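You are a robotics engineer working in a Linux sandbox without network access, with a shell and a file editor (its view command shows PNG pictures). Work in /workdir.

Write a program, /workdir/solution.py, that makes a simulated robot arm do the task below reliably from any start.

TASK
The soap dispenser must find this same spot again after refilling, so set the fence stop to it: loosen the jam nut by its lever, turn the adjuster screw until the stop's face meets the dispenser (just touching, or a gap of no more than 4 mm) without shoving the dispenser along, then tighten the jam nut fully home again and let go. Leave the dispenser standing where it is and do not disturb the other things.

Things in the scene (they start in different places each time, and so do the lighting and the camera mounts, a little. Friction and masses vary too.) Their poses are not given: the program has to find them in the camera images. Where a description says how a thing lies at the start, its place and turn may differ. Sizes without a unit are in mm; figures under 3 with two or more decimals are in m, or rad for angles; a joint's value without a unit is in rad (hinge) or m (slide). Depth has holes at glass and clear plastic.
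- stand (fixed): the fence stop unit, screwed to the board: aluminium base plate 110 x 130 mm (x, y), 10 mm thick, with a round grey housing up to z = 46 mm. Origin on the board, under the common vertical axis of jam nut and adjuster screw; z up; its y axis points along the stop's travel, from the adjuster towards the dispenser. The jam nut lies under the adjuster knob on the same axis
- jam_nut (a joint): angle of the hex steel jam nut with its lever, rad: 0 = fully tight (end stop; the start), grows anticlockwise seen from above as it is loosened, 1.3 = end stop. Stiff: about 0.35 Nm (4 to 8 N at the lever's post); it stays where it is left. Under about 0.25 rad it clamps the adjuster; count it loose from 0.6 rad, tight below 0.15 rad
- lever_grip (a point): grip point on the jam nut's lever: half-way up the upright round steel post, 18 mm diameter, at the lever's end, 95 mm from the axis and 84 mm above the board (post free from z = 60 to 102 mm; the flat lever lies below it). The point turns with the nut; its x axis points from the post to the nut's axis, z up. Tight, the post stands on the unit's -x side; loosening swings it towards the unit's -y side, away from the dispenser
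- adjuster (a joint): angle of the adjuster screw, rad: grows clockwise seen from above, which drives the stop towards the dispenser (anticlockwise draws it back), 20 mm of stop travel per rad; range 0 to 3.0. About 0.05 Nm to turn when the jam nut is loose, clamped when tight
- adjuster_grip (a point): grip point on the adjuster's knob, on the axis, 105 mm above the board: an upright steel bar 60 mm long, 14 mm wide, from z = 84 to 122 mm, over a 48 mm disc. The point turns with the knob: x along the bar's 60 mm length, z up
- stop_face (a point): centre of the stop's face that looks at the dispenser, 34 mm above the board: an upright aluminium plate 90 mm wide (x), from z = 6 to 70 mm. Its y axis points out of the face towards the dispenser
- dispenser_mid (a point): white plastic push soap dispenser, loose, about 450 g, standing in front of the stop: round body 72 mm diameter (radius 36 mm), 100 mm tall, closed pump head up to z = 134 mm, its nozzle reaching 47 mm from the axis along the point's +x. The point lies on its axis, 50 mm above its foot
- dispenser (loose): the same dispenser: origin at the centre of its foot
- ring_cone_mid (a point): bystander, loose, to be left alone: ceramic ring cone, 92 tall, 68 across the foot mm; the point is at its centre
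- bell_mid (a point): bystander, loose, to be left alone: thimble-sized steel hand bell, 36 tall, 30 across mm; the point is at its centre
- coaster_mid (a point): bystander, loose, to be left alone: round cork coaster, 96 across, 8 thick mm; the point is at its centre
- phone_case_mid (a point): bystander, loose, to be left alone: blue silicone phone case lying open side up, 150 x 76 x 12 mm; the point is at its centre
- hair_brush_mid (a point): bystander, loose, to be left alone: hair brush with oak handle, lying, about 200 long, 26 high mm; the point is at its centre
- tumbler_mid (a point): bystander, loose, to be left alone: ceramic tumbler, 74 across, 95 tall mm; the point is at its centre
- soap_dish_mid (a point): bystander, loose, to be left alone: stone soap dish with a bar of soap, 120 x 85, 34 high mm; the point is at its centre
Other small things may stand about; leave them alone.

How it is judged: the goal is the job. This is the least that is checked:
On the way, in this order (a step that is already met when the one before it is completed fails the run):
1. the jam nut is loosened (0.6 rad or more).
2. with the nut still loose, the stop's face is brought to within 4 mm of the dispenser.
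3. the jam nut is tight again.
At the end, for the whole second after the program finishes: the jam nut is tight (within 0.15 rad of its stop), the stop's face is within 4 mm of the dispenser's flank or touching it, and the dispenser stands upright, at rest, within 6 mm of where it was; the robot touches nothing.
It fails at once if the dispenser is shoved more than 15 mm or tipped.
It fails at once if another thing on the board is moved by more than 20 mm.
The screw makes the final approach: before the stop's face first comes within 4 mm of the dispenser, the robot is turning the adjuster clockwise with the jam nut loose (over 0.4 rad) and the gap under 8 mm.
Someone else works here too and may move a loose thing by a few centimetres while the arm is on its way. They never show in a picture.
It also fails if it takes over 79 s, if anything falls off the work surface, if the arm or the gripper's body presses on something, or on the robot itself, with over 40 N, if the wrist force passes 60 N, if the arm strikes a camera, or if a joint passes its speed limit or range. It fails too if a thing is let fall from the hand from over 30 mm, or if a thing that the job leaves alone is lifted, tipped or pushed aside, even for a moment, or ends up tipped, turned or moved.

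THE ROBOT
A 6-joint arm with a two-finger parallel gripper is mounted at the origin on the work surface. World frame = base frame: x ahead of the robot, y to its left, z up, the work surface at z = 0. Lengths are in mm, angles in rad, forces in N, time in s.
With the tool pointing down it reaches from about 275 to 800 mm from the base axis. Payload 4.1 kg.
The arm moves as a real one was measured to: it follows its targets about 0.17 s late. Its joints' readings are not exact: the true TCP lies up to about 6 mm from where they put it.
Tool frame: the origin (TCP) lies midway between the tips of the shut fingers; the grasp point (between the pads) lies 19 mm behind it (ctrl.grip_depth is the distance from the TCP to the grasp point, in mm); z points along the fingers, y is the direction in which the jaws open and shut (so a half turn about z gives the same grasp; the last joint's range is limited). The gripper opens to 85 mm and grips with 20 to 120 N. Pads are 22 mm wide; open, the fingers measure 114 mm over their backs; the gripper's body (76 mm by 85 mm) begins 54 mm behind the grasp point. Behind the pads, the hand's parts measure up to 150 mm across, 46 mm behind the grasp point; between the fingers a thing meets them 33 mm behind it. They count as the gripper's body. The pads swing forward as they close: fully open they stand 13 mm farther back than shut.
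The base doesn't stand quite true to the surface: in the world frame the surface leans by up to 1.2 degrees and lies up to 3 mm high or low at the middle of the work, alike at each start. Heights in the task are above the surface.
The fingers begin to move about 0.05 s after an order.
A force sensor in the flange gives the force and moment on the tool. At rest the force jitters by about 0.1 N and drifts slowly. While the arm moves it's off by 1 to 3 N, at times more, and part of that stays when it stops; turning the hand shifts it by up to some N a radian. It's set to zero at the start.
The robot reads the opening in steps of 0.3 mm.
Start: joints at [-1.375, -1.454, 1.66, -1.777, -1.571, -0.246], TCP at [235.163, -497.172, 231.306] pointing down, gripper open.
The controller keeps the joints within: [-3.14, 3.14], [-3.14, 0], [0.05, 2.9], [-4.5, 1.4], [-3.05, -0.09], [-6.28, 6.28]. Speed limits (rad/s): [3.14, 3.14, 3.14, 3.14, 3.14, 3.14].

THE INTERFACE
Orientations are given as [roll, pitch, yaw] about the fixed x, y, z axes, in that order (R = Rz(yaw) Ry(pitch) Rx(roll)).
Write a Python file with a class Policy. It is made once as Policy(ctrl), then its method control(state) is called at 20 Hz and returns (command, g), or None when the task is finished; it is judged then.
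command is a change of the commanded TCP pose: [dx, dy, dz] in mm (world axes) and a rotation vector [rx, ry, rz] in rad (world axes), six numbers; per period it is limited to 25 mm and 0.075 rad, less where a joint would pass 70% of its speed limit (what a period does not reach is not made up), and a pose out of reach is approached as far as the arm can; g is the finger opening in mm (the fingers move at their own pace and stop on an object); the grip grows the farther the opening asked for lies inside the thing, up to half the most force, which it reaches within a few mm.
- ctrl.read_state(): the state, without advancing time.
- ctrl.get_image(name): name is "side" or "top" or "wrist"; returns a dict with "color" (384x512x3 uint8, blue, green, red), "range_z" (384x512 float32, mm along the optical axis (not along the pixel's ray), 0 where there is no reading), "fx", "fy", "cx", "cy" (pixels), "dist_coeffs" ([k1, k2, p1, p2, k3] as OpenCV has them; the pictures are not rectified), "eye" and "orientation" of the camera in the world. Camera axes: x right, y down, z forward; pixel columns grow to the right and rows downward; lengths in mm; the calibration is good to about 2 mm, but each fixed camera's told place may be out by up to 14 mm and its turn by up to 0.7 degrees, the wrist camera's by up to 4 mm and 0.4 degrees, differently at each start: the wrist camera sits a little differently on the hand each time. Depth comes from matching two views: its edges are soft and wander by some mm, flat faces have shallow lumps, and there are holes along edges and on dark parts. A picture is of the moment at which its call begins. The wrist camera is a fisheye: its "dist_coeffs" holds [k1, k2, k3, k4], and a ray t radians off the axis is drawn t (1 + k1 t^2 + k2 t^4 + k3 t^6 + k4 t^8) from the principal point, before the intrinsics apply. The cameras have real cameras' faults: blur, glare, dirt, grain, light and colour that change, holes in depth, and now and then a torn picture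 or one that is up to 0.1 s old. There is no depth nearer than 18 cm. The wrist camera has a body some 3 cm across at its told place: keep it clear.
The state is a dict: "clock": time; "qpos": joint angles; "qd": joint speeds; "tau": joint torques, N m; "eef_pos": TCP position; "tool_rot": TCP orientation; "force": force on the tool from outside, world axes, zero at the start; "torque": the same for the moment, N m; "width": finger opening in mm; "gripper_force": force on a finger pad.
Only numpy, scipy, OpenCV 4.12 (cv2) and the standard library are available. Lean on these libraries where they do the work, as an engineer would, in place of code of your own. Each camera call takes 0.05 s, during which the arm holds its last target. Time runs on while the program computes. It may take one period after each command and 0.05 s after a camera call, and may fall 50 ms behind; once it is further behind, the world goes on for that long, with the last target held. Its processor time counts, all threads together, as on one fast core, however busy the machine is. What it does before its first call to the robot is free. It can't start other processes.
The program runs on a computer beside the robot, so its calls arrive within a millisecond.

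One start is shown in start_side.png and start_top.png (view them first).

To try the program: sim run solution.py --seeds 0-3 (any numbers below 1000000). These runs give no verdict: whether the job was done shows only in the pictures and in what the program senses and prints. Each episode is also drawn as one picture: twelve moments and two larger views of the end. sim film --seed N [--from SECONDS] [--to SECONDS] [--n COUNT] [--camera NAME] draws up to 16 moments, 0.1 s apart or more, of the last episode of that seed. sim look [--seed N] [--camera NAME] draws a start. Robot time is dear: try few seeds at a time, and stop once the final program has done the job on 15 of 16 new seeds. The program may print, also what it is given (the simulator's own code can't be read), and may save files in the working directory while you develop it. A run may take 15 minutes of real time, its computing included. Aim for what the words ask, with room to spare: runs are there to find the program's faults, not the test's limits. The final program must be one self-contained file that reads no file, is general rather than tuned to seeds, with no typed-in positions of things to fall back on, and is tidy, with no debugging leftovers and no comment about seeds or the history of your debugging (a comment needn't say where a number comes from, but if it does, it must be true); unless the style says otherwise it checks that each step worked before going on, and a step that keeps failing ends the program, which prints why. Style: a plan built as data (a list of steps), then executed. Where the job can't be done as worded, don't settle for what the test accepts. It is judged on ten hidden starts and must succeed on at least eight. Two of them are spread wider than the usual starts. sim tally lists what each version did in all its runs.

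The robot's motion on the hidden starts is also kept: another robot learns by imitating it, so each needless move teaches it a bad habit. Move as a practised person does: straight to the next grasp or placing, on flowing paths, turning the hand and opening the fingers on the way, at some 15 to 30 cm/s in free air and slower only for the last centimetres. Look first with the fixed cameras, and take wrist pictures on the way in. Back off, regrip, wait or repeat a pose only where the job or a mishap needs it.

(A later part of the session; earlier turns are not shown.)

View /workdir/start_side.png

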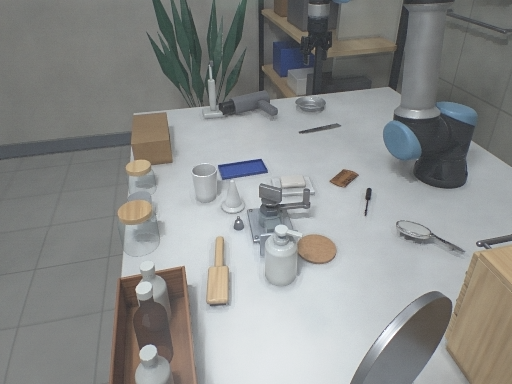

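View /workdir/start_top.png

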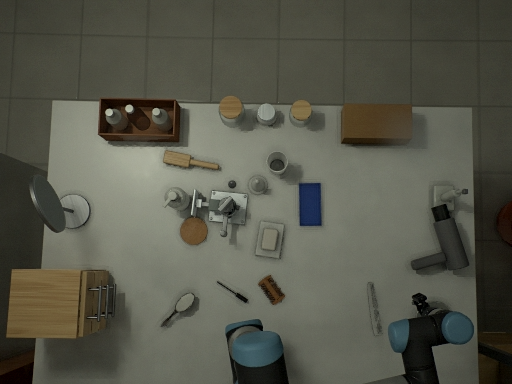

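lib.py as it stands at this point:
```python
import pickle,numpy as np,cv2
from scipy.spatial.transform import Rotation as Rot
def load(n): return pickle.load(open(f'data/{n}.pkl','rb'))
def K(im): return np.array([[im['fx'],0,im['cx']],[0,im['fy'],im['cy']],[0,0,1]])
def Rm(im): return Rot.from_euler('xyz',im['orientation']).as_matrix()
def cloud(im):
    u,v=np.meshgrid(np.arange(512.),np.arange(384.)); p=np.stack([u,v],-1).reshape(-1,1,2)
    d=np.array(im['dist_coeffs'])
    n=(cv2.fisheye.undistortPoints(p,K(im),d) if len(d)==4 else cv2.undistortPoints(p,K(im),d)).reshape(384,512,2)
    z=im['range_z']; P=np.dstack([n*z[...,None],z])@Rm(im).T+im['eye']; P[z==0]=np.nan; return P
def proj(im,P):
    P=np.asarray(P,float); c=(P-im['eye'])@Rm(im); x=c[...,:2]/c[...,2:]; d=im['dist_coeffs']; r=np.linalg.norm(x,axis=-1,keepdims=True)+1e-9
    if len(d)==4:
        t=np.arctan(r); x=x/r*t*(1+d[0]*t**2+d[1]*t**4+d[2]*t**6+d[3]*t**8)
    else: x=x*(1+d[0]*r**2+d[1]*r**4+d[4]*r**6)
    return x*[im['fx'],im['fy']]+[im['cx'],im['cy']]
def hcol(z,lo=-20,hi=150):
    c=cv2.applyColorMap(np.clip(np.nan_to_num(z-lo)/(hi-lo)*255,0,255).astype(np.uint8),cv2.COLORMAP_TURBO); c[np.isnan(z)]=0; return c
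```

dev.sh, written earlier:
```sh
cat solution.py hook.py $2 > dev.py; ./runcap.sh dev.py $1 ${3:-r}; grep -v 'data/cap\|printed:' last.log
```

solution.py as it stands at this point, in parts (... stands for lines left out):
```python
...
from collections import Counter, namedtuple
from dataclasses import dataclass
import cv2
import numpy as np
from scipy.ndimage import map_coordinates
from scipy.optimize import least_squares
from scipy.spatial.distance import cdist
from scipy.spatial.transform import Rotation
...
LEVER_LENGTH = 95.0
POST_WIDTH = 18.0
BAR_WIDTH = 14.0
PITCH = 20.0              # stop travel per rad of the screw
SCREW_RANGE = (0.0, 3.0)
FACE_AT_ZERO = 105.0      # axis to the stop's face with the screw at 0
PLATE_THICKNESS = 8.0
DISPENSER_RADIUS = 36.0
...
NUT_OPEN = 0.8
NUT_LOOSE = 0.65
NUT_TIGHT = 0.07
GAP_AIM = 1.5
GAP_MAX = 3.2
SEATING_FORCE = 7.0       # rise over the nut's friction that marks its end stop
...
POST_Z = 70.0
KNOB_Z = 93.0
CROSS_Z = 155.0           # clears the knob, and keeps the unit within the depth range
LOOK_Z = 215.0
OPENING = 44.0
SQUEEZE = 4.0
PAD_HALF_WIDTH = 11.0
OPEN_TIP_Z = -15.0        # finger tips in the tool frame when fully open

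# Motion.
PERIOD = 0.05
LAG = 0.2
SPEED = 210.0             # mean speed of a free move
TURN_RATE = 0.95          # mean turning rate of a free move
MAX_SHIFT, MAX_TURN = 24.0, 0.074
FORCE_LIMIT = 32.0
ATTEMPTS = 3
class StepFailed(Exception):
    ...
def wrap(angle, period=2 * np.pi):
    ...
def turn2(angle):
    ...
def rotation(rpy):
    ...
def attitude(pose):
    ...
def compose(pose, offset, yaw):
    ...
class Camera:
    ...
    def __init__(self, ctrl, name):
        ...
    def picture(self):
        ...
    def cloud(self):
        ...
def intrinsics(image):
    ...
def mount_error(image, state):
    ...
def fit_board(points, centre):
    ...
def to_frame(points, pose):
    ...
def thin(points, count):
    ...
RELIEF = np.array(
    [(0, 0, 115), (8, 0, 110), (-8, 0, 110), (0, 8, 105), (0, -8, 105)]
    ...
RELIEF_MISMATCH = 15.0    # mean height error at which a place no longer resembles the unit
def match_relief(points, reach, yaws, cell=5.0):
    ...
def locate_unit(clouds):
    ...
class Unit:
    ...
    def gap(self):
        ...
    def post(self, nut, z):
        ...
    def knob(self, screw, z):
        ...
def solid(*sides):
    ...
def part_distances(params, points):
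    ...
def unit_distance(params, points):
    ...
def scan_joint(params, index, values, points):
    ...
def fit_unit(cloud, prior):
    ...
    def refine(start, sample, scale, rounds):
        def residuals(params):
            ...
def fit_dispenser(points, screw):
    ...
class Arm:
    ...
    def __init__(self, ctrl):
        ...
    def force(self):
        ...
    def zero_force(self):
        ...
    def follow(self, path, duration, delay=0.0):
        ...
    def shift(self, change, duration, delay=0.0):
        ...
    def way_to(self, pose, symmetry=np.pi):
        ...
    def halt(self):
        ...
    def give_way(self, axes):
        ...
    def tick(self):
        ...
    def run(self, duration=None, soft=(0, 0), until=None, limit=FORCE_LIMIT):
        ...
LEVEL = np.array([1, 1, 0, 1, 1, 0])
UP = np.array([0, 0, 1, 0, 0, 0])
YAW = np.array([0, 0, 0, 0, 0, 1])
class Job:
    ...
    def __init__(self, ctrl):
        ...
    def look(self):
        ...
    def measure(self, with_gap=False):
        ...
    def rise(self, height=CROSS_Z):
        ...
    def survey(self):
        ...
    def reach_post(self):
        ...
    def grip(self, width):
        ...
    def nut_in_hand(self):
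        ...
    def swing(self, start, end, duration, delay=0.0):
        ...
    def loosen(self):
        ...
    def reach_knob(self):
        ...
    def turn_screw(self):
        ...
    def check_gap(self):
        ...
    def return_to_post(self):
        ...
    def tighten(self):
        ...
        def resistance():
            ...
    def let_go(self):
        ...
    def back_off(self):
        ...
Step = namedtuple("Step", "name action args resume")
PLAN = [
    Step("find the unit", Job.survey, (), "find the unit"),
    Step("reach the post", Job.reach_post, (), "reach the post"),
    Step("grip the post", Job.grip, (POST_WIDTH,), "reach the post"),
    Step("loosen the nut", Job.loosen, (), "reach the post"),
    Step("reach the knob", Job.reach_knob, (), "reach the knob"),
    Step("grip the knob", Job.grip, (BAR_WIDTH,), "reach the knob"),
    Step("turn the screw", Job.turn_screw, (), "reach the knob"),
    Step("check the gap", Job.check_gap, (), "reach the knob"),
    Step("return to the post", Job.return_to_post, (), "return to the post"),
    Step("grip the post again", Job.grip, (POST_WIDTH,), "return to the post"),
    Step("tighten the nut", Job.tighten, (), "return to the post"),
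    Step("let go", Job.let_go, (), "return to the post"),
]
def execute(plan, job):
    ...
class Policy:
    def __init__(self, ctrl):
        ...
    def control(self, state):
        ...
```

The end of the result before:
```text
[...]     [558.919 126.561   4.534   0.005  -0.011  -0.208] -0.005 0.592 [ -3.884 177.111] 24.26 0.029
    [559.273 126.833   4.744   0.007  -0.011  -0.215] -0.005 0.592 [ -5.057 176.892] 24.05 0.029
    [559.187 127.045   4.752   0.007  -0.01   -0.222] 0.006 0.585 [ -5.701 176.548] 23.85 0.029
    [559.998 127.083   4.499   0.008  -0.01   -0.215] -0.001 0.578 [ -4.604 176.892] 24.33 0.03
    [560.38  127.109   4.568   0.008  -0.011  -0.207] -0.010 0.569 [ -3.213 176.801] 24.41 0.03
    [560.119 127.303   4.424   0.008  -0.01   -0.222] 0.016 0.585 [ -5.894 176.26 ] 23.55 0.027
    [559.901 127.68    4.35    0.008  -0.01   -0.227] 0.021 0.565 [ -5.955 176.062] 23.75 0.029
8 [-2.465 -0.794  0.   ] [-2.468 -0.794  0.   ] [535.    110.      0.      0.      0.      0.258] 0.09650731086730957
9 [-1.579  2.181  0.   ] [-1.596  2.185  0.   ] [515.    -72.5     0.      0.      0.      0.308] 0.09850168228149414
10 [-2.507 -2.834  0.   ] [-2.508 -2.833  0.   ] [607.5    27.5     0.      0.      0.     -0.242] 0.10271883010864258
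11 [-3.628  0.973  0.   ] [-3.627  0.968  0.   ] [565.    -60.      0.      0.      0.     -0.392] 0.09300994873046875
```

```bash
cd /workdir; sed -i 's/OPEN_TIP_Z = -15.0/OPEN_TIP_Z = -16.5/' solution.py; sh dev.sh 0-1
cat > tr.py <<'E'
from lib import *
import sys
np.set_printoptions(precision=1,suppress=True,linewidth=200,floatmode='fixed')
L=load(sys.argv[1]); a,b=float(sys.argv[2]),float(sys.argv[3]); k=int(sys.argv[4]) if len(sys.argv)>4 else 1
for n,s,c,f,g in L['st'][::k]:
    if a<=s['clock']<=b: print(n[:9],'%.2f'%s['clock'],s['eef_pos'],'%.3f'%s['tool_rot'][2],'c%.3f'%c[5],f@Rot.from_euler('z',s['tool_rot'][2]).as_matrix(),'tz%.3f w%.1f g%.0f'%(s['torque'][2],s['width'],s['gripper_force']))
E
python3 tr.py r_0 2 25 2
```

```text
seed 0: ran (15.42 s, 0.07 s of it while the program computed)
  peaks (forces smoothed over 0.04 s; joint_speed as a share of its limit): {'wrist_N': 24.52, 'joint_speed': 0.23}
    coarse [522.5   -45.      0.      0.      0.     -0.392] mount [-3.191  1.779  0.   ] t 0.2667
      reach the post t2.67 z214 [523.5 -39.7   4.7] [ 0.008 -0.015 -0.382] nut -0.003 screw 0.425 [  8.1 176.7] gap 27.23 cpu 41
      reach the post t3.02 z195 [523.1 -39.7   4.6] [ 0.008 -0.015 -0.389] nut 0.002 screw 0.429 [  7.6 177. ] gap 27.46 cpu 31
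      reach the post t3.37 z160 [522.7 -40.5   4.4] [ 0.008 -0.015 -0.383] nut -0.012 screw 0.451 [  9.  177.3] gap 27.30 cpu 30
    'grip the post' failed: the fingers stand at 16.5 mm, not 18
      reach the post t7.12 z194 [522.7 -39.8   4.6] [ 0.008 -0.015 -0.389] nut 0.002 screw 0.417 [  8.3 177.3] gap 27.95 cpu 29
      reach the post t7.47 z195 [523.  -39.8   4.5] [ 0.008 -0.015 -0.388] nut 0.006 screw 0.431 [  7.8 176.7] gap 27.10 cpu 28
      reach the post t7.82 z160 [522.9 -40.    4.4] [ 0.008 -0.015 -0.386] nut -0.005 screw 0.434 [  7.9 177. ] gap 27.33 cpu 31
    'grip the post' failed: the fingers stand at 16.5 mm, not 18
      reach the post t11.57 z194 [522.9 -39.5   4.6] [ 0.008 -0.016 -0.386] nut 0.002 screw 0.407 [  8.7 176.7] gap 27.52 cpu 32
      reach the post t11.92 z195 [523.  -40.    4.5] [ 0.008 -0.015 -0.387] nut 0.003 screw 0.443 [  7.4 177. ] gap 27.12 cpu 34
      reach the post t12.27 z160 [523.  -40.2   4.4] [ 0.008 -0.015 -0.386] nut -0.008 screw 0.442 [  7.8 177.2] gap 27.37 cpu 38
    'grip the post' failed: the hand meets a force of 32 N
    Giving up: 'grip the post' failed 3 times.
    peak F [0, 7, 32]
seed 1: ran (17.18 s, 0.08 s of it while the program computed)
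  peaks (forces smoothed over 0.04 s; joint_speed as a share of its limit): {'wrist_N': 16.58, 'joint_speed': 0.39}
    coarse [555.      2.5     0.      0.      0.      0.358] mount [-2.163 -2.863  0.   ] t 0.2833
      reach the post t2.68 z214 [569.8  -6.8   3.4] [ 0.003 -0.012  0.36 ] nut -0.003 screw 0.438 [ -4.8 171.6] gap 21.88 cpu 40
      reach the post t3.03 z194 [569.5  -6.5   3.3] [ 0.003 -0.012  0.358] nut 0.017 screw 0.410 [ -4.9 170.9] gap 21.73 cpu 33
      reach the post t3.38 z158 [569.8  -7.1   3.4] [ 0.003 -0.012  0.362] nut -0.002 screw 0.450 [ -4.2 171.6] gap 21.60 cpu 29
      reach the knob t7.53 z158 [570.3  -6.9   3.8] [ 0.001 -0.016  0.36 ] nut 0.792 screw 0.459 [ -4.6 172. ] gap 21.84 cpu 31
      check the gap  t11.33 z146 [570.3  -6.6   3.8] [ 0.001 -0.014  0.366] nut 0.782 screw 1.478 [ -3.6 171.7] gap 1.11 cpu 32
      let go         t15.83 z157 [569.7  -6.9   3.5] [ 0.003 -0.012  0.358] nut 0.003 screw 1.465 [ -4.5 171.8] gap 1.52 cpu 31
    Done: gap 1.4 mm, jam nut at 0.00 rad.
    peak F [0, 9, 2, 21, 15, 1, 9, 8, 6, 5, 13, 21]
seed 0 drawn, picture: /workdir/pics/film_19_0.png
seed 1 drawn, picture: /workdir/pics/film_19_1.png
2 run
reach the 2.02 [ 377.4 -151.5  219.8] -0.607 c-0.527 [-3.8 -2.8 -0.1] tz0.035 w44.0 g0
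reach the 2.12 [ 387.9 -125.7  218.9] -0.568 c-0.494 [-4.5 -3.6  0.3] tz0.021 w44.0 g0
reach the 2.22 [ 397.6 -101.6  218.1] -0.531 c-0.464 [-5.0 -4.4 -0.6] tz0.027 w44.0 g0
reach the 2.32 [406.5 -79.5 217.4] -0.498 c-0.439 [-4.9 -2.5  0.6] tz0.031 w44.0 g0
reach the 2.42 [414.4 -59.8 216.7] -0.468 c-0.419 [-4.5 -2.7 -0.3] tz0.043 w44.0 g0
reach the 2.52 [421.2 -42.9 216.2] -0.443 c-0.403 [-5.0 -3.3 -0.3] tz0.035 w44.0 g0
reach the 2.62 [426.7 -29.2 215.2] -0.422 c-0.394 [-4.9 -2.7 -0.1] tz0.030 w44.0 g0
reach the 2.77 [432.0 -15.6 210.5] -0.402 c-0.390 [-5.0 -1.7 -0.9] tz0.051 w44.0 g0
reach the 2.87 [433.6 -11.3 206.0] -0.395 c-0.387 [-5.1 -3.7  0.6] tz0.020 w44.0 g0
reach the 2.97 [433.9  -8.5 198.6] -0.390 c-0.385 [-5.1 -2.4  0.6] tz0.041 w44.0 g0
reach the 3.12 [433.4  -6.1 186.7] -0.386 c-0.385 [-4.9 -3.0 -0.9] tz0.031 w44.0 g0
reach the 3.22 [433.5  -5.6 179.1] -0.385 c-0.386 [-5.2 -3.6  1.7] tz0.025 w44.0 g0
reach the 3.32 [433.7  -5.2 166.7] -0.386 c-0.387 [-4.8 -3.8  0.2] tz0.055 w44.0 g0
reach the 3.47 [433.9  -4.7 147.0] -0.386 c-0.389 [-1.4  2.0 -0.2] tz0.052 w44.0 g0
reach the 3.57 [434.2  -4.6 136.7] -0.387 c-0.393 [0.0 0.5 0.6] tz0.061 w44.0 g0
reach the 3.67 [434.2  -4.5 123.6] -0.389 c-0.395 [-0.7  1.5  0.1] tz0.058 w44.0 g0
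reach the 3.77 [434.2  -4.5 110.7] -0.392 c-0.395 [0.3 0.8 0.4] tz0.038 w44.0 g0
reach the 3.87 [434.2  -4.5  98.7] -0.394 c-0.395 [-0.2  1.6 -0.7] tz0.054 w44.0 g0
reach the 3.97 [434.1  -4.5  88.2] -0.395 c-0.395 [-0.5  1.4 -0.8] tz0.053 w44.0 g0
grip the  4.07 [434.0  -4.5  80.3] -0.395 c-0.395 [-0.4  1.8  0.4] tz0.053 w44.0 g0
grip the  4.17 [434.0  -4.5  75.8] -0.395 c-0.395 [-0.3  1.5 -0.5] tz0.039 w38.1 g0
grip the  4.27 [434.0  -4.5  74.1] -0.395 c-0.395 [ 0.1 -0.5 -0.2] tz0.038 w23.1 g0
grip the  4.37 [433.8  -5.0  73.9] -0.395 c-0.395 [-11.6  -8.7  17.3] tz0.013 w16.5 g62
grip the  4.47 [433.8  -5.1  73.9] -0.396 c-0.395 [-12.6  -8.6  18.7] tz0.016 w16.5 g62
grip the  4.57 [433.8  -5.1  73.9] -0.395 c-0.395 [-12.4  -8.1  19.3] tz0.014 w16.5 g62
grip the  4.67 [433.8  -5.1  73.9] -0.395 c-0.395 [-12.5  -7.6  19.0] tz0.024 w16.5 g62
grip the  4.77 [433.8  -5.1  73.9] -0.395 c-0.395 [-12.5  -6.7  19.0] tz0.002 w16.5 g62
grip the  4.87 [433.8  -5.1  73.9] -0.395 c-0.395 [-12.4  -6.1  19.1] tz0.008 w16.5 g62
grip the  4.97 [433.8  -5.2  73.9] -0.395 c-0.395 [-12.1  -5.3  19.0] tz0.011 w16.5 g62
grip the  5.07 [433.8  -5.2  73.9] -0.395 c-0.395 [-12.1  -5.1  18.7] tz0.009 w16.5 g62
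grip the  5.17 [433.8  -5.2  73.9] -0.395 c-0.395 [-12.1  -5.1  18.7] tz0.001 w16.5 g62
grip the  5.27 [433.8  -5.2  73.9] -0.395 c-0.395 [-11.8  -4.4  18.7] tz0.027 w16.5 g62
grip the  5.37 [433.8  -5.2  73.9] -0.395 c-0.395 [-11.6  -3.9  18.6] tz0.012 w16.5 g62
grip the  5.47 [433.8  -5.2  73.9] -0.395 c-0.395 [-11.9  -3.8  18.5] tz0.025 w16.5 g62
grip the  5.57 [433.8  -5.2  73.9] -0.395 c-0.395 [-11.8  -3.9  18.4] tz0.020 w16.5 g62
grip the  5.67 [433.8  -5.2  73.9] -0.395 c-0.395 [-11.8  -3.6  18.6] tz0.008 w16.5 g62
grip the  5.77 [433.8  -5.2  73.9] -0.395 c-0.395 [-11.7  -3.5  18.1] tz0.011 w16.5 g62
grip the  5.87 [433.8  -5.1  73.5] -0.395 c-0.395 [-0.6 -0.3 -0.5] tz0.040 w30.0 g0
grip the  5.97 [433.6  -5.0  74.8] -0.395 c-0.395 [-0.1 -0.8 -0.6] tz0.038 w43.4 g0
grip the  6.07 [433.6  -5.0  82.3] -0.395 c-0.395 [-0.6  0.3 -1.2] tz0.044 w44.0 g0
grip the  6.17 [433.8  -5.1  96.8] -0.395 c-0.395 [-0.6 -0.8 -0.4] tz0.025 w44.0 g0
grip the  6.27 [434.1  -5.2 115.6] -0.395 c-0.395 [-1.3 -1.4 -0.9] tz0.037 w44.0 g0
grip the  6.37 [434.3  -5.3 134.5] -0.395 c-0.395 [-0.5 -1.0 -0.2] tz0.033 w44.0 g0
grip the  6.47 [434.3  -5.2 149.0] -0.395 c-0.395 [-1.4 -1.1  0.7] tz0.036 w44.0 g0
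grip the  6.57 [434.1  -5.2 156.0] -0.395 c-0.395 [-1.0 -1.2 -0.5] tz0.058 w44.0 g0
reach the 6.67 [433.9  -5.1 158.3] -0.395 c-0.395 [ 0.5 -0.1 -0.4] tz0.046 w44.0 g0
reach the 6.77 [433.7  -5.1 160.1] -0.395 c-0.395 [ 0.1 -0.6 -1.5] tz0.047 w44.0 g0
reach the 6.87 [433.5  -5.1 165.4] -0.395 c-0.395 [-0.3  0.2 -0.7] tz0.047 w44.0 g0
reach the 6.97 [433.2  -5.2 175.4] -0.395 c-0.395 [ 0.1 -0.8 -0.9] tz0.043 w44.0 g0
reach the 7.07 [433.0  -5.4 187.9] -0.395 c-0.395 [-0.1 -0.4  0.0] tz0.064 w44.0 g0
reach the 7.22 [432.5  -5.6 201.7] -0.395 c-0.393 [ 0.2  0.3 -0.1] tz0.043 w44.0 g0
reach the 7.32 [432.3  -5.7 203.9] -0.395 c-0.390 [ 1.0 -0.6  0.3] tz0.040 w44.0 g0
reach the 7.42 [432.3  -5.5 199.1] -0.393 c-0.388 [-0.1 -1.0  0.3] tz0.041 w44.0 g0
reach the 7.57 [432.3  -5.2 187.1] -0.389 c-0.386 [ 0.4 -0.0 -0.2] tz0.050 w44.0 g0
reach the 7.67 [432.7  -5.2 179.2] -0.388 c-0.384 [0.0 0.0 0.3] tz0.050 w44.0 g0
reach the 7.77 [433.1  -5.1 166.7] -0.386 c-0.382 [0.3 0.0 0.3] tz0.058 w44.0 g0
reach the 7.92 [433.5  -4.9 146.9] -0.383 c-0.384 [-0.9  1.6 -0.6] tz0.044 w44.0 g0
reach the 8.02 [434.0  -4.9 136.6] -0.383 c-0.388 [-0.1 -0.1  0.7] tz0.037 w44.0 g0
reach the 8.12 [434.1  -4.8 123.6] -0.385 c-0.390 [-0.8 -0.1  0.2] tz0.034 w44.0 g0
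reach the 8.22 [434.1  -4.7 110.7] -0.388 c-0.391 [-1.3  0.3  0.3] tz0.054 w44.0 g0
reach the 8.32 [434.1  -4.6  98.6] -0.390 c-0.391 [-0.4 -0.0  0.2] tz0.053 w44.0 g0
reach the 8.42 [434.1  -4.5  88.2] -0.390 c-0.391 [-0.8 -0.2 -0.0] tz0.054 w44.0 g0
grip the  8.52 [434.0  -4.5  80.3] -0.390 c-0.391 [-0.6  0.1 -0.6] tz0.030 w44.0 g0
grip the  8.62 [434.0  -4.4  75.8] -0.391 c-0.391 [ 0.0 -0.9 -0.8] tz0.039 w38.1 g0
grip the  8.72 [433.9  -4.4  74.1] -0.391 c-0.391 [0.4 0.4 0.7] tz0.049 w23.1 g0
grip the  8.82 [433.8  -5.0  73.9] -0.391 c-0.391 [-10.6  -7.5  18.3] tz0.013 w16.5 g62
grip the  8.92 [433.8  -5.0  73.9] -0.391 c-0.391 [-11.4  -7.4  20.2] tz0.020 w16.5 g62
grip the  9.02 [433.8  -5.1  73.9] -0.391 c-0.391 [-11.4  -7.0  20.6] tz0.022 w16.5 g62
grip the  9.12 [433.8  -5.1  73.9] -0.391 c-0.391 [-11.3  -6.7  20.3] tz0.011 w16.5 g62
grip the  9.22 [433.8  -5.1  73.9] -0.391 c-0.391 [-11.3  -6.2  20.6] tz0.013 w16.5 g62
grip the  9.32 [433.8  -5.1  73.9] -0.391 c-0.391 [-11.2  -5.5  20.2] tz0.012 w16.5 g62
grip the  9.42 [433.8  -5.1  73.9] -0.391 c-0.391 [-11.0  -5.0  20.1] tz0.012 w16.5 g62
grip the  9.52 [433.8  -5.1  73.9] -0.391 c-0.391 [-10.9  -4.8  20.0] tz0.012 w16.5 g62
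grip the  9.62 [433.8  -5.1  73.9] -0.391 c-0.391 [-10.8  -4.4  20.0] tz0.004 w16.5 g62
grip the  9.72 [433.8  -5.1  73.9] -0.391 c-0.391 [-10.9  -4.3  20.0] tz-0.005 w16.5 g62
grip the  9.82 [433.8  -5.2  73.9] -0.391 c-0.391 [-10.7  -3.9  19.8] tz0.007 w16.5 g62
grip the  9.92 [433.8  -5.2  73.9] -0.391 c-0.391 [-10.7  -3.8  20.0] tz0.000 w16.5 g62
grip the  10.02 [433.8  -5.2  73.9] -0.391 c-0.391 [-10.9  -3.9  20.1] tz0.004 w16.5 g62
grip the  10.12 [433.8  -5.2  73.9] -0.391 c-0.391 [-10.3  -3.6  20.0] tz0.016 w16.5 g62
grip the  10.22 [433.8  -5.2  73.9] -0.391 c-0.391 [-10.6  -3.6  19.9] tz0.029 w16.5 g62
grip the  10.32 [433.8  -5.0  73.5] -0.391 c-0.391 [ 0.7 -0.0  0.7] tz0.033 w30.0 g0
grip the  10.42 [433.6  -4.9  74.8] -0.391 c-0.391 [0.3 0.6 0.1] tz0.047 w43.4 g0
grip the  10.52 [433.6  -4.9  82.3] -0.391 c-0.391 [ 0.2  0.4 -1.2] tz0.059 w44.0 g0
grip the  10.62 [433.9  -5.0  96.8] -0.391 c-0.391 [ 0.5  0.1 -0.4] tz0.048 w44.0 g0
grip the  10.72 [434.2  -5.1 115.6] -0.391 c-0.391 [ 0.4 -0.1  2.0] tz0.046 w44.0 g0
grip the  10.82 [434.3  -5.1 134.5] -0.391 c-0.391 [ 0.4 -0.7  0.8] tz0.037 w44.0 g0
grip the  10.92 [434.3  -5.1 149.0] -0.391 c-0.391 [1.0 0.7 0.4] tz0.036 w44.0 g0
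grip the  11.02 [434.1  -5.1 156.0] -0.391 c-0.391 [0.7 0.3 0.2] tz0.041 w44.0 g0
reach the 11.12 [433.9  -5.0 158.4] -0.391 c-0.391 [-0.5 -0.9 -0.5] tz0.049 w44.0 g0
reach the 11.22 [433.7  -5.0 160.1] -0.391 c-0.391 [-0.9 -0.2 -1.9] tz0.037 w44.0 g0
reach the 11.32 [433.5  -5.0 165.4] -0.391 c-0.391 [ 0.0 -0.7 -0.9] tz0.041 w44.0 g0
reach the 11.42 [433.2  -5.1 175.5] -0.391 c-0.391 [ 0.6 -1.0 -1.3] tz0.050 w44.0 g0
reach the 11.52 [433.0  -5.3 187.9] -0.391 c-0.391 [ 0.2 -0.2 -0.0] tz0.038 w44.0 g0
reach the 11.67 [432.4  -5.6 201.7] -0.391 c-0.389 [ 0.2 -0.6  0.8] tz0.053 w44.0 g0
reach the 11.77 [432.3  -5.6 203.9] -0.390 c-0.386 [ 0.6 -0.3  1.0] tz0.037 w44.0 g0
reach the 11.87 [432.2  -5.4 199.1] -0.388 c-0.384 [-0.6 -0.4  0.4] tz0.046 w44.0 g0
reach the 12.02 [432.3  -5.2 187.0] -0.386 c-0.384 [ 0.2 -1.3 -0.5] tz0.037 w44.0 g0
reach the 12.12 [432.7  -5.2 179.2] -0.385 c-0.384 [0.6 0.1 1.7] tz0.030 w44.0 g0
reach the 12.22 [433.2  -5.1 166.7] -0.384 c-0.384 [-0.3 -0.4  1.3] tz0.043 w44.0 g0
reach the 12.37 [433.7  -5.0 146.9] -0.384 c-0.387 [1.0 0.2 0.0] tz0.050 w44.0 g0
reach the 12.47 [434.1  -5.0 136.6] -0.385 c-0.390 [0.9 0.8 1.6] tz0.039 w44.0 g0
reach the 12.57 [434.2  -4.9 123.6] -0.387 c-0.393 [0.8 1.3 0.6] tz0.036 w44.0 g0
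reach the 12.67 [434.3  -4.6 110.7] -0.390 c-0.393 [ 0.8 -0.6 -0.0] tz0.053 w44.0 g0
reach the 12.77 [434.4  -4.5  98.7] -0.392 c-0.393 [1.2 0.6 0.4] tz0.055 w44.0 g0
reach the 12.87 [434.3  -4.4  88.2] -0.393 c-0.393 [ 1.0 -0.5  0.5] tz0.033 w44.0 g0
grip the  12.97 [434.2  -4.4  80.3] -0.393 c-0.393 [ 1.8 -0.3  1.1] tz0.024 w44.0 g0
grip the  13.07 [434.2  -4.3  75.9] -0.393 c-0.393 [1.9 0.8 0.7] tz0.042 w38.1 g0
grip the  13.17 [434.2  -4.3  74.1] -0.393 c-0.393 [-0.2 -0.1  0.3] tz0.040 w23.1 g0
grip the  13.27 [434.0  -5.0  73.9] -0.394 c-0.393 [-11.2 -10.6  18.7] tz-0.005 w16.5 g62
grip the  13.37 [434.2  -4.4  73.5] -0.393 c-0.393 [-0.6 -0.7  0.1] tz0.052 w30.0 g0
grip the  13.47 [434.1  -4.3  74.9] -0.393 c-0.393 [-1.0 -0.5 -0.9] tz0.039 w43.4 g0
grip the  13.57 [434.1  -4.3  82.3] -0.393 c-0.393 [-0.4 -0.8 -1.6] tz0.039 w44.0 g0
grip the  13.67 [434.3  -4.4  96.8] -0.393 c-0.393 [ 0.3  0.5 -0.9] tz0.042 w44.0 g0
grip the  13.77 [434.6  -4.5 115.6] -0.393 c-0.393 [-0.2 -0.6 -0.0] tz0.035 w44.0 g0
grip the  13.87 [434.8  -4.5 134.6] -0.393 c-0.393 [-1.2 -0.3  0.2] tz0.054 w44.0 g0
grip the  13.97 [434.8  -4.5 149.1] -0.393 c-0.393 [-0.8 -0.5  1.5] tz0.061 w44.0 g0
grip the  14.07 [434.6  -4.4 156.1] -0.393 c-0.393 [-0.2  0.0  0.1] tz0.044 w44.0 g0
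```

```bash
cd /workdir; python3 tr.py r_1 4 5.8 1;python3 tr.py r_1 8.2 11 2;python3 tr.py r_1 12.4 15.4 1
```

View /workdir/pics/film_19_1.png

```text
reach the 4.03 [480.1 -40.8  82.7] 0.360 c0.360 [ 0.6  1.7 -1.0] tz0.143 w44.0 g0
grip the  4.08 [480.1 -40.8  79.1] 0.360 c0.360 [ 1.0  1.2 -1.2] tz0.146 w44.0 g0
grip the  4.13 [480.0 -40.8  76.4] 0.360 c0.360 [ 0.9  0.3 -0.8] tz0.123 w44.0 g0
grip the  4.18 [480.1 -40.8  74.7] 0.360 c0.360 [ 0.8  0.4 -0.5] tz0.121 w38.1 g0
grip the  4.23 [480.0 -40.7  73.6] 0.360 c0.360 [0.0 0.0 0.0] tz0.121 w30.6 g0
grip the  4.28 [480.1 -40.7  73.0] 0.360 c0.360 [-0.1  1.0  0.2] tz0.113 w23.1 g0
loosen th 4.33 [480.1 -40.7  72.7] 0.360 c0.364 [-8.5  4.6 18.5] tz0.224 w16.5 g63
loosen th 4.38 [480.1 -40.8  72.8] 0.360 c0.376 [-6.6  4.5 12.6] tz0.234 w16.5 g63
loosen th 4.43 [480.1 -41.0  72.8] 0.361 c0.394 [-7.4  4.6 13.5] tz0.233 w16.5 g63
loosen th 4.48 [480.2 -41.2  72.7] 0.364 c0.419 [-7.3  4.4 13.8] tz0.204 w16.5 g63
loosen th 4.53 [480.5 -41.9  72.7] 0.372 c0.450 [-6.8  4.7 13.3] tz0.210 w16.5 g63
loosen th 4.58 [480.9 -43.0  72.7] 0.385 c0.485 [-6.5  4.6 14.2] tz0.208 w16.5 g63
loosen th 4.63 [481.6 -44.6  72.7] 0.403 c0.525 [-5.7  4.6 13.6] tz0.190 w16.5 g63
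loosen th 4.68 [482.5 -46.6  72.8] 0.427 c0.568 [-6.4  5.1 12.8] tz0.205 w16.5 g63
loosen th 4.73 [483.7 -49.1  72.7] 0.456 c0.614 [-6.1  5.5 13.8] tz0.215 w16.5 g63
loosen th 4.78 [485.1 -52.0  72.7] 0.489 c0.662 [-6.5  5.5 12.3] tz0.209 w16.5 g63
loosen th 4.83 [486.9 -55.1  72.7] 0.527 c0.711 [-6.4  6.2 13.0] tz0.199 w16.5 g63
loosen th 4.88 [488.9 -58.5  72.7] 0.568 c0.761 [-6.6  6.1 12.4] tz0.209 w16.5 g63
loosen th 4.93 [491.3 -61.9  72.8] 0.612 c0.811 [-6.7  7.1 11.9] tz0.206 w16.5 g62
loosen th 4.98 [493.9 -65.5  72.8] 0.659 c0.860 [-7.7  6.8 13.0] tz0.192 w16.5 g62
loosen th 5.03 [496.8 -69.0  72.8] 0.706 c0.908 [-6.1  7.5 12.4] tz0.224 w16.5 g62
loosen th 5.08 [499.8 -72.5  72.8] 0.755 c0.954 [-4.8  8.9 11.4] tz0.219 w16.5 g62
loosen th 5.13 [503.1 -75.8  72.9] 0.804 c0.997 [-3.6  7.3 11.2] tz0.206 w16.5 g62
loosen th 5.18 [506.5 -78.8  72.9] 0.852 c1.036 [-3.7  8.2 11.4] tz0.233 w16.5 g62
loosen th 5.23 [509.9 -81.7  73.0] 0.898 c1.072 [-1.4  9.2 10.2] tz0.219 w16.5 g62
loosen th 5.28 [513.3 -84.3  73.0] 0.943 c1.102 [-2.6  8.5  9.4] tz0.221 w16.5 g62
loosen th 5.33 [516.5 -86.6  73.0] 0.985 c1.127 [-1.8  9.0 10.0] tz0.215 w16.5 g62
loosen th 5.38 [519.6 -88.6  73.1] 1.024 c1.146 [-1.0  8.6  9.5] tz0.204 w16.5 g62
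loosen th 5.43 [522.5 -90.2  73.1] 1.059 c1.158 [-0.5  8.4  9.4] tz0.207 w16.5 g62
loosen th 5.48 [525.0 -91.6  73.1] 1.089 c1.162 [ 1.3  9.0 10.0] tz0.220 w16.5 g62
loosen th 5.53 [527.0 -92.7  73.2] 1.113 c1.162 [ 2.3  8.1 10.6] tz0.214 w16.5 g62
loosen th 5.58 [528.6 -93.4  73.2] 1.132 c1.162 [ 1.7  9.1 11.2] tz0.224 w16.5 g62
reach the 5.63 [529.7 -93.9  73.2] 1.144 c1.162 [ 2.4  9.1 11.3] tz0.207 w16.5 g62
reach the 5.68 [530.3 -94.2  73.2] 1.152 c1.162 [ 2.6  9.3 11.0] tz0.208 w16.5 g62
reach the 5.73 [530.5 -94.4  73.0] 1.156 c1.165 [1.5 5.1 0.8] tz0.139 w22.5 g0
reach the 5.78 [530.7 -94.5  72.8] 1.159 c1.176 [1.0 4.6 0.5] tz0.148 w30.0 g0
reach the 8.23 [568.7  -7.3 111.2] 3.047 c3.045 [ 0.2 -0.4  0.1] tz-0.013 w44.0 g0
grip the  8.33 [568.7  -7.2 103.0] 3.046 c3.045 [-0.8  0.9  0.6] tz-0.021 w44.0 g0
grip the  8.43 [568.7  -7.2  98.6] 3.045 c3.045 [-0.2  0.1 -0.2] tz-0.010 w38.1 g0
grip the  8.53 [568.7  -7.2  97.0] 3.045 c3.045 [0.0 0.0 0.0] tz-0.007 w23.1 g0
turn the  8.63 [568.8  -7.0  96.8] 3.045 c3.042 [ 3.6 -2.0  7.8] tz0.419 w13.1 g64
turn the  8.73 [568.8  -7.0  96.8] 3.044 c3.024 [ 3.4 -1.9  6.8] tz0.044 w13.1 g63
turn the  8.83 [568.8  -7.0  96.8] 3.038 c2.990 [ 4.0 -1.7  7.6] tz0.064 w13.1 g63
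turn the  8.93 [568.8  -7.0  96.8] 3.019 c2.941 [ 3.9 -1.6  6.5] tz0.065 w13.1 g63
turn the  9.03 [568.8  -7.0  96.8] 2.986 c2.881 [ 2.9 -1.4  6.4] tz0.065 w13.1 g63
turn the  9.13 [568.8  -7.0  96.8] 2.939 c2.811 [ 3.3 -1.4  7.4] tz0.099 w13.1 g63
turn the  9.23 [568.8  -7.0  96.8] 2.881 c2.734 [ 3.0 -2.5  6.9] tz0.077 w13.1 g63
turn the  9.33 [568.8  -7.0  96.8] 2.813 c2.652 [ 3.6 -2.2  7.1] tz0.081 w13.1 g63
turn the  9.43 [568.8  -7.0  96.8] 2.737 c2.567 [ 3.3 -2.1  6.9] tz0.118 w13.1 g63
turn the  9.53 [568.8  -7.0  96.8] 2.656 c2.481 [ 4.7 -2.4  6.6] tz0.112 w13.1 g63
turn the  9.63 [568.8  -7.0  96.8] 2.572 c2.396 [ 4.3 -2.1  6.6] tz0.128 w13.1 g63
turn the  9.73 [568.8  -7.0  96.8] 2.487 c2.315 [ 4.0 -2.8  7.1] tz0.110 w13.1 g63
turn the  9.83 [568.8  -7.0  96.8] 2.404 c2.240 [ 3.7 -2.8  6.3] tz0.129 w13.1 g63
turn the  9.93 [568.8  -7.0  96.8] 2.323 c2.173 [ 4.2 -3.2  5.9] tz0.124 w13.1 g63
turn the  10.03 [568.8  -7.0  96.8] 2.249 c2.116 [ 3.9 -3.4  6.2] tz0.139 w13.1 g63
turn the  10.13 [568.8  -7.0  96.8] 2.182 c2.071 [ 3.8 -3.6  6.5] tz0.135 w13.1 g63
turn the  10.23 [568.8  -7.0  96.8] 2.125 c2.041 [ 4.3 -3.2  6.1] tz0.128 w13.1 g63
turn the  10.33 [568.8  -7.0  96.8] 2.081 c2.028 [ 4.4 -3.5  5.6] tz0.140 w13.1 g63
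turn the  10.43 [568.8  -6.9  96.8] 2.051 c2.028 [ 4.6 -3.7  6.6] tz0.128 w13.1 g63
turn the  10.53 [568.8  -6.9  96.8] 2.036 c2.028 [ 4.8 -4.0  5.6] tz0.141 w13.1 g63
check the 10.63 [568.8  -6.9  96.8] 2.030 c2.028 [ 4.5 -4.0  5.4] tz0.132 w13.1 g63
check the 10.73 [568.6  -6.9  96.5] 2.029 c2.028 [ 2.9 -4.8 -0.1] tz0.063 w19.0 g0
check the 10.83 [568.5  -6.9  96.6] 2.028 c2.028 [ 2.9 -4.9 -0.5] tz0.069 w34.0 g0
check the 10.93 [568.4  -6.9  99.4] 2.028 c2.028 [ 2.9 -4.3 -1.3] tz0.087 w44.0 g0
return to 12.43 [530.8 -92.0 134.4] 1.163 c1.144 [ 0.3 -3.9  1.0] tz0.130 w44.0 g0
return to 12.48 [530.5 -92.8 127.7] 1.155 c1.144 [ 1.8 -3.1  0.1] tz0.130 w44.0 g0
return to 12.53 [530.3 -93.2 120.6] 1.150 c1.144 [ 1.7 -3.9  0.1] tz0.119 w44.0 g0
return to 12.58 [530.1 -93.4 113.4] 1.147 c1.144 [ 3.0 -4.0 -0.5] tz0.137 w44.0 g0
return to 12.63 [530.0 -93.6 106.3] 1.146 c1.144 [ 2.0 -3.5  0.8] tz0.136 w44.0 g0
return to 12.68 [530.0 -93.6  99.4] 1.145 c1.144 [ 1.5 -3.9 -0.0] tz0.140 w44.0 g0
return to 12.73 [529.9 -93.6  93.0] 1.144 c1.144 [ 1.5 -4.0  0.5] tz0.134 w44.0 g0
return to 12.78 [529.9 -93.6  87.2] 1.144 c1.144 [ 1.5 -3.4 -1.0] tz0.156 w44.0 g0
return to 12.83 [529.8 -93.6  82.4] 1.144 c1.144 [ 2.0 -5.2 -0.9] tz0.116 w44.0 g0
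grip the  12.88 [529.7 -93.6  78.7] 1.144 c1.144 [ 2.1 -4.4 -1.1] tz0.134 w44.0 g0
grip the  12.93 [529.7 -93.6  76.2] 1.144 c1.144 [ 2.5 -4.3 -0.8] tz0.123 w44.0 g0
grip the  12.98 [529.7 -93.6  74.6] 1.144 c1.144 [ 1.5 -5.0 -0.8] tz0.123 w38.1 g0
grip the  13.03 [529.7 -93.6  73.7] 1.144 c1.144 [0.0 0.0 0.0] tz0.125 w30.6 g0
grip the  13.08 [529.7 -93.6  73.2] 1.144 c1.144 [ 0.4  0.3 -0.3] tz0.123 w23.1 g0
tighten t 13.13 [529.9 -93.8  73.1] 1.144 c1.140 [-2.5  4.7 12.3] tz0.094 w16.5 g63
tighten t 13.18 [529.9 -93.8  73.2] 1.144 c1.127 [-0.9  2.6  7.2] tz0.116 w16.5 g63
tighten t 13.23 [529.9 -93.8  73.2] 1.143 c1.108 [-0.8  1.5  7.0] tz0.139 w16.5 g63
tighten t 13.28 [529.8 -93.7  73.2] 1.140 c1.083 [ 0.6 -3.4  3.9] tz0.195 w16.5 g62
tighten t 13.33 [529.2 -93.4  73.2] 1.132 c1.051 [ 0.3 -3.3  4.3] tz0.225 w16.5 g62
tighten t 13.38 [528.1 -92.9  73.1] 1.119 c1.016 [ 0.1 -2.9  3.9] tz0.231 w16.5 g62
tighten t 13.43 [526.5 -92.1  73.1] 1.100 c0.976 [ 0.3 -2.8  4.1] tz0.250 w16.5 g62
tighten t 13.48 [524.5 -91.0  73.1] 1.076 c0.933 [-0.7 -2.9  4.0] tz0.259 w16.5 g62
tighten t 13.53 [522.1 -89.7  73.1] 1.046 c0.887 [-1.1 -3.3  3.5] tz0.238 w16.5 g62
tighten t 13.58 [519.3 -88.0  73.0] 1.012 c0.841 [-2.3 -2.7  4.0] tz0.251 w16.5 g62
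tighten t 13.63 [516.3 -86.0  73.0] 0.974 c0.793 [-2.4 -4.2  4.0] tz0.245 w16.5 g62
tighten t 13.68 [513.1 -83.8  73.0] 0.933 c0.745 [-2.7 -4.0  3.9] tz0.264 w16.5 g62
tighten t 13.73 [509.8 -81.3  72.9] 0.889 c0.698 [-3.1 -3.7  4.5] tz0.258 w16.5 g62
tighten t 13.78 [506.5 -78.5  72.9] 0.844 c0.651 [-4.7 -4.0  4.7] tz0.252 w16.5 g62
tighten t 13.83 [503.3 -75.6  72.8] 0.798 c0.607 [-4.5 -4.5  4.6] tz0.275 w16.5 g62
tighten t 13.88 [500.2 -72.4  72.8] 0.751 c0.564 [-5.5 -5.2  5.9] tz0.255 w16.5 g63
tighten t 13.93 [497.2 -69.2  72.8] 0.705 c0.526 [-5.5 -4.1  6.4] tz0.276 w16.5 g63
tighten t 13.98 [494.5 -65.9  72.7] 0.660 c0.491 [-5.7 -4.6  7.6] tz0.244 w16.5 g63
tighten t 14.03 [492.0 -62.6  72.7] 0.616 c0.462 [-6.2 -4.9  7.3] tz0.270 w16.5 g63
tighten t 14.08 [489.8 -59.4  72.7] 0.575 c0.438 [-5.1 -6.0  7.7] tz0.277 w16.5 g63
tighten t 14.13 [487.9 -56.3  72.7] 0.537 c0.421 [-5.2 -6.1  7.1] tz0.263 w16.5 g63
tighten t 14.18 [486.3 -53.6  72.7] 0.504 c0.412 [-3.1 -7.9  7.7] tz0.268 w16.5 g63
tighten t 14.23 [485.0 -51.2  72.6] 0.475 c0.406 [-3.9 -6.5  7.6] tz0.262 w16.5 g63
tighten t 14.28 [484.0 -49.3  72.6] 0.452 c0.400 [-3.9 -6.5  6.4] tz0.262 w16.5 g63
tighten t 14.33 [483.3 -47.8  72.7] 0.435 c0.394 [-2.4 -7.8  7.1] tz0.254 w16.5 g63
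tighten t 14.38 [482.8 -46.7  72.7] 0.422 c0.388 [-2.1 -7.5  6.3] tz0.256 w16.5 g63
tighten t 14.43 [482.4 -45.9  72.7] 0.412 c0.382 [-1.0 -7.3  5.5] tz0.269 w16.5 g63
tighten t 14.48 [482.1 -45.2  72.7] 0.404 c0.375 [-1.4 -7.2  5.6] tz0.273 w16.5 g63
tighten t 14.53 [481.8 -44.5  72.7] 0.396 c0.368 [-0.7 -7.5  6.1] tz0.296 w16.5 g63
tighten t 14.58 [481.5 -43.9  72.7] 0.389 c0.362 [-0.5 -7.3  6.3] tz0.277 w16.5 g63
tighten t 14.63 [481.3 -43.4  72.7] 0.383 c0.355 [-0.3 -7.8  6.5] tz0.296 w16.5 g63
tighten t 14.68 [481.1 -42.8  72.7] 0.376 c0.348 [-0.4 -7.8  6.7] tz0.292 w16.5 g63
tighten t 14.73 [480.8 -42.2  72.7] 0.369 c0.342 [-0.7 -8.1  7.1] tz0.287 w16.5 g63
tighten t 14.78 [480.6 -41.6  72.7] 0.363 c0.336 [-0.7 -8.6  6.8] tz0.294 w16.5 g63
tighten t 14.83 [480.4 -41.0  72.7] 0.356 c0.329 [-0.3 -7.9  6.9] tz0.307 w16.5 g63
tighten t 14.88 [480.2 -40.4  72.7] 0.349 c0.323 [-0.6 -7.9  7.0] tz0.311 w16.5 g63
let go 14.93 [480.0 -40.0  72.7] 0.343 c0.323 [  0.2 -13.7   3.1] tz0.365 w16.5 g62
let go 14.98 [480.0 -39.8  72.7] 0.336 c0.323 [  2.8 -20.4  -1.0] tz0.462 w16.5 g62
let go 15.03 [479.6 -38.8  72.4] 0.331 c0.323 [ 2.5 -3.4 -0.6] tz0.114 w22.5 g0
let go 15.08 [479.1 -37.9  72.1] 0.328 c0.323 [ 2.2 -3.6 -0.8] tz0.132 w30.0 g0
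let go 15.13 [479.0 -37.6  72.3] 0.326 c0.323 [ 2.1 -3.8 -0.5] tz0.115 w37.4 g0
let go 15.18 [478.8 -37.5  73.5] 0.325 c0.323 [ 2.4 -3.4 -2.0] tz0.113 w43.4 g0
let go 15.23 [478.8 -37.4  76.3] 0.324 c0.323 [ 2.2 -2.5 -2.8] tz0.115 w44.0 g0
let go 15.28 [478.8 -37.4  81.0] 0.324 c0.323 [ 2.2 -2.1 -2.4] tz0.133 w44.0 g0
let go 15.33 [478.8 -37.4  87.5] 0.324 c0.323 [ 2.3 -3.6 -2.4] tz0.116 w44.0 g0
let go 15.38 [479.0 -37.4  95.6] 0.323 c0.323 [ 3.0 -4.0 -1.8] tz0.129 w44.0 g0
```

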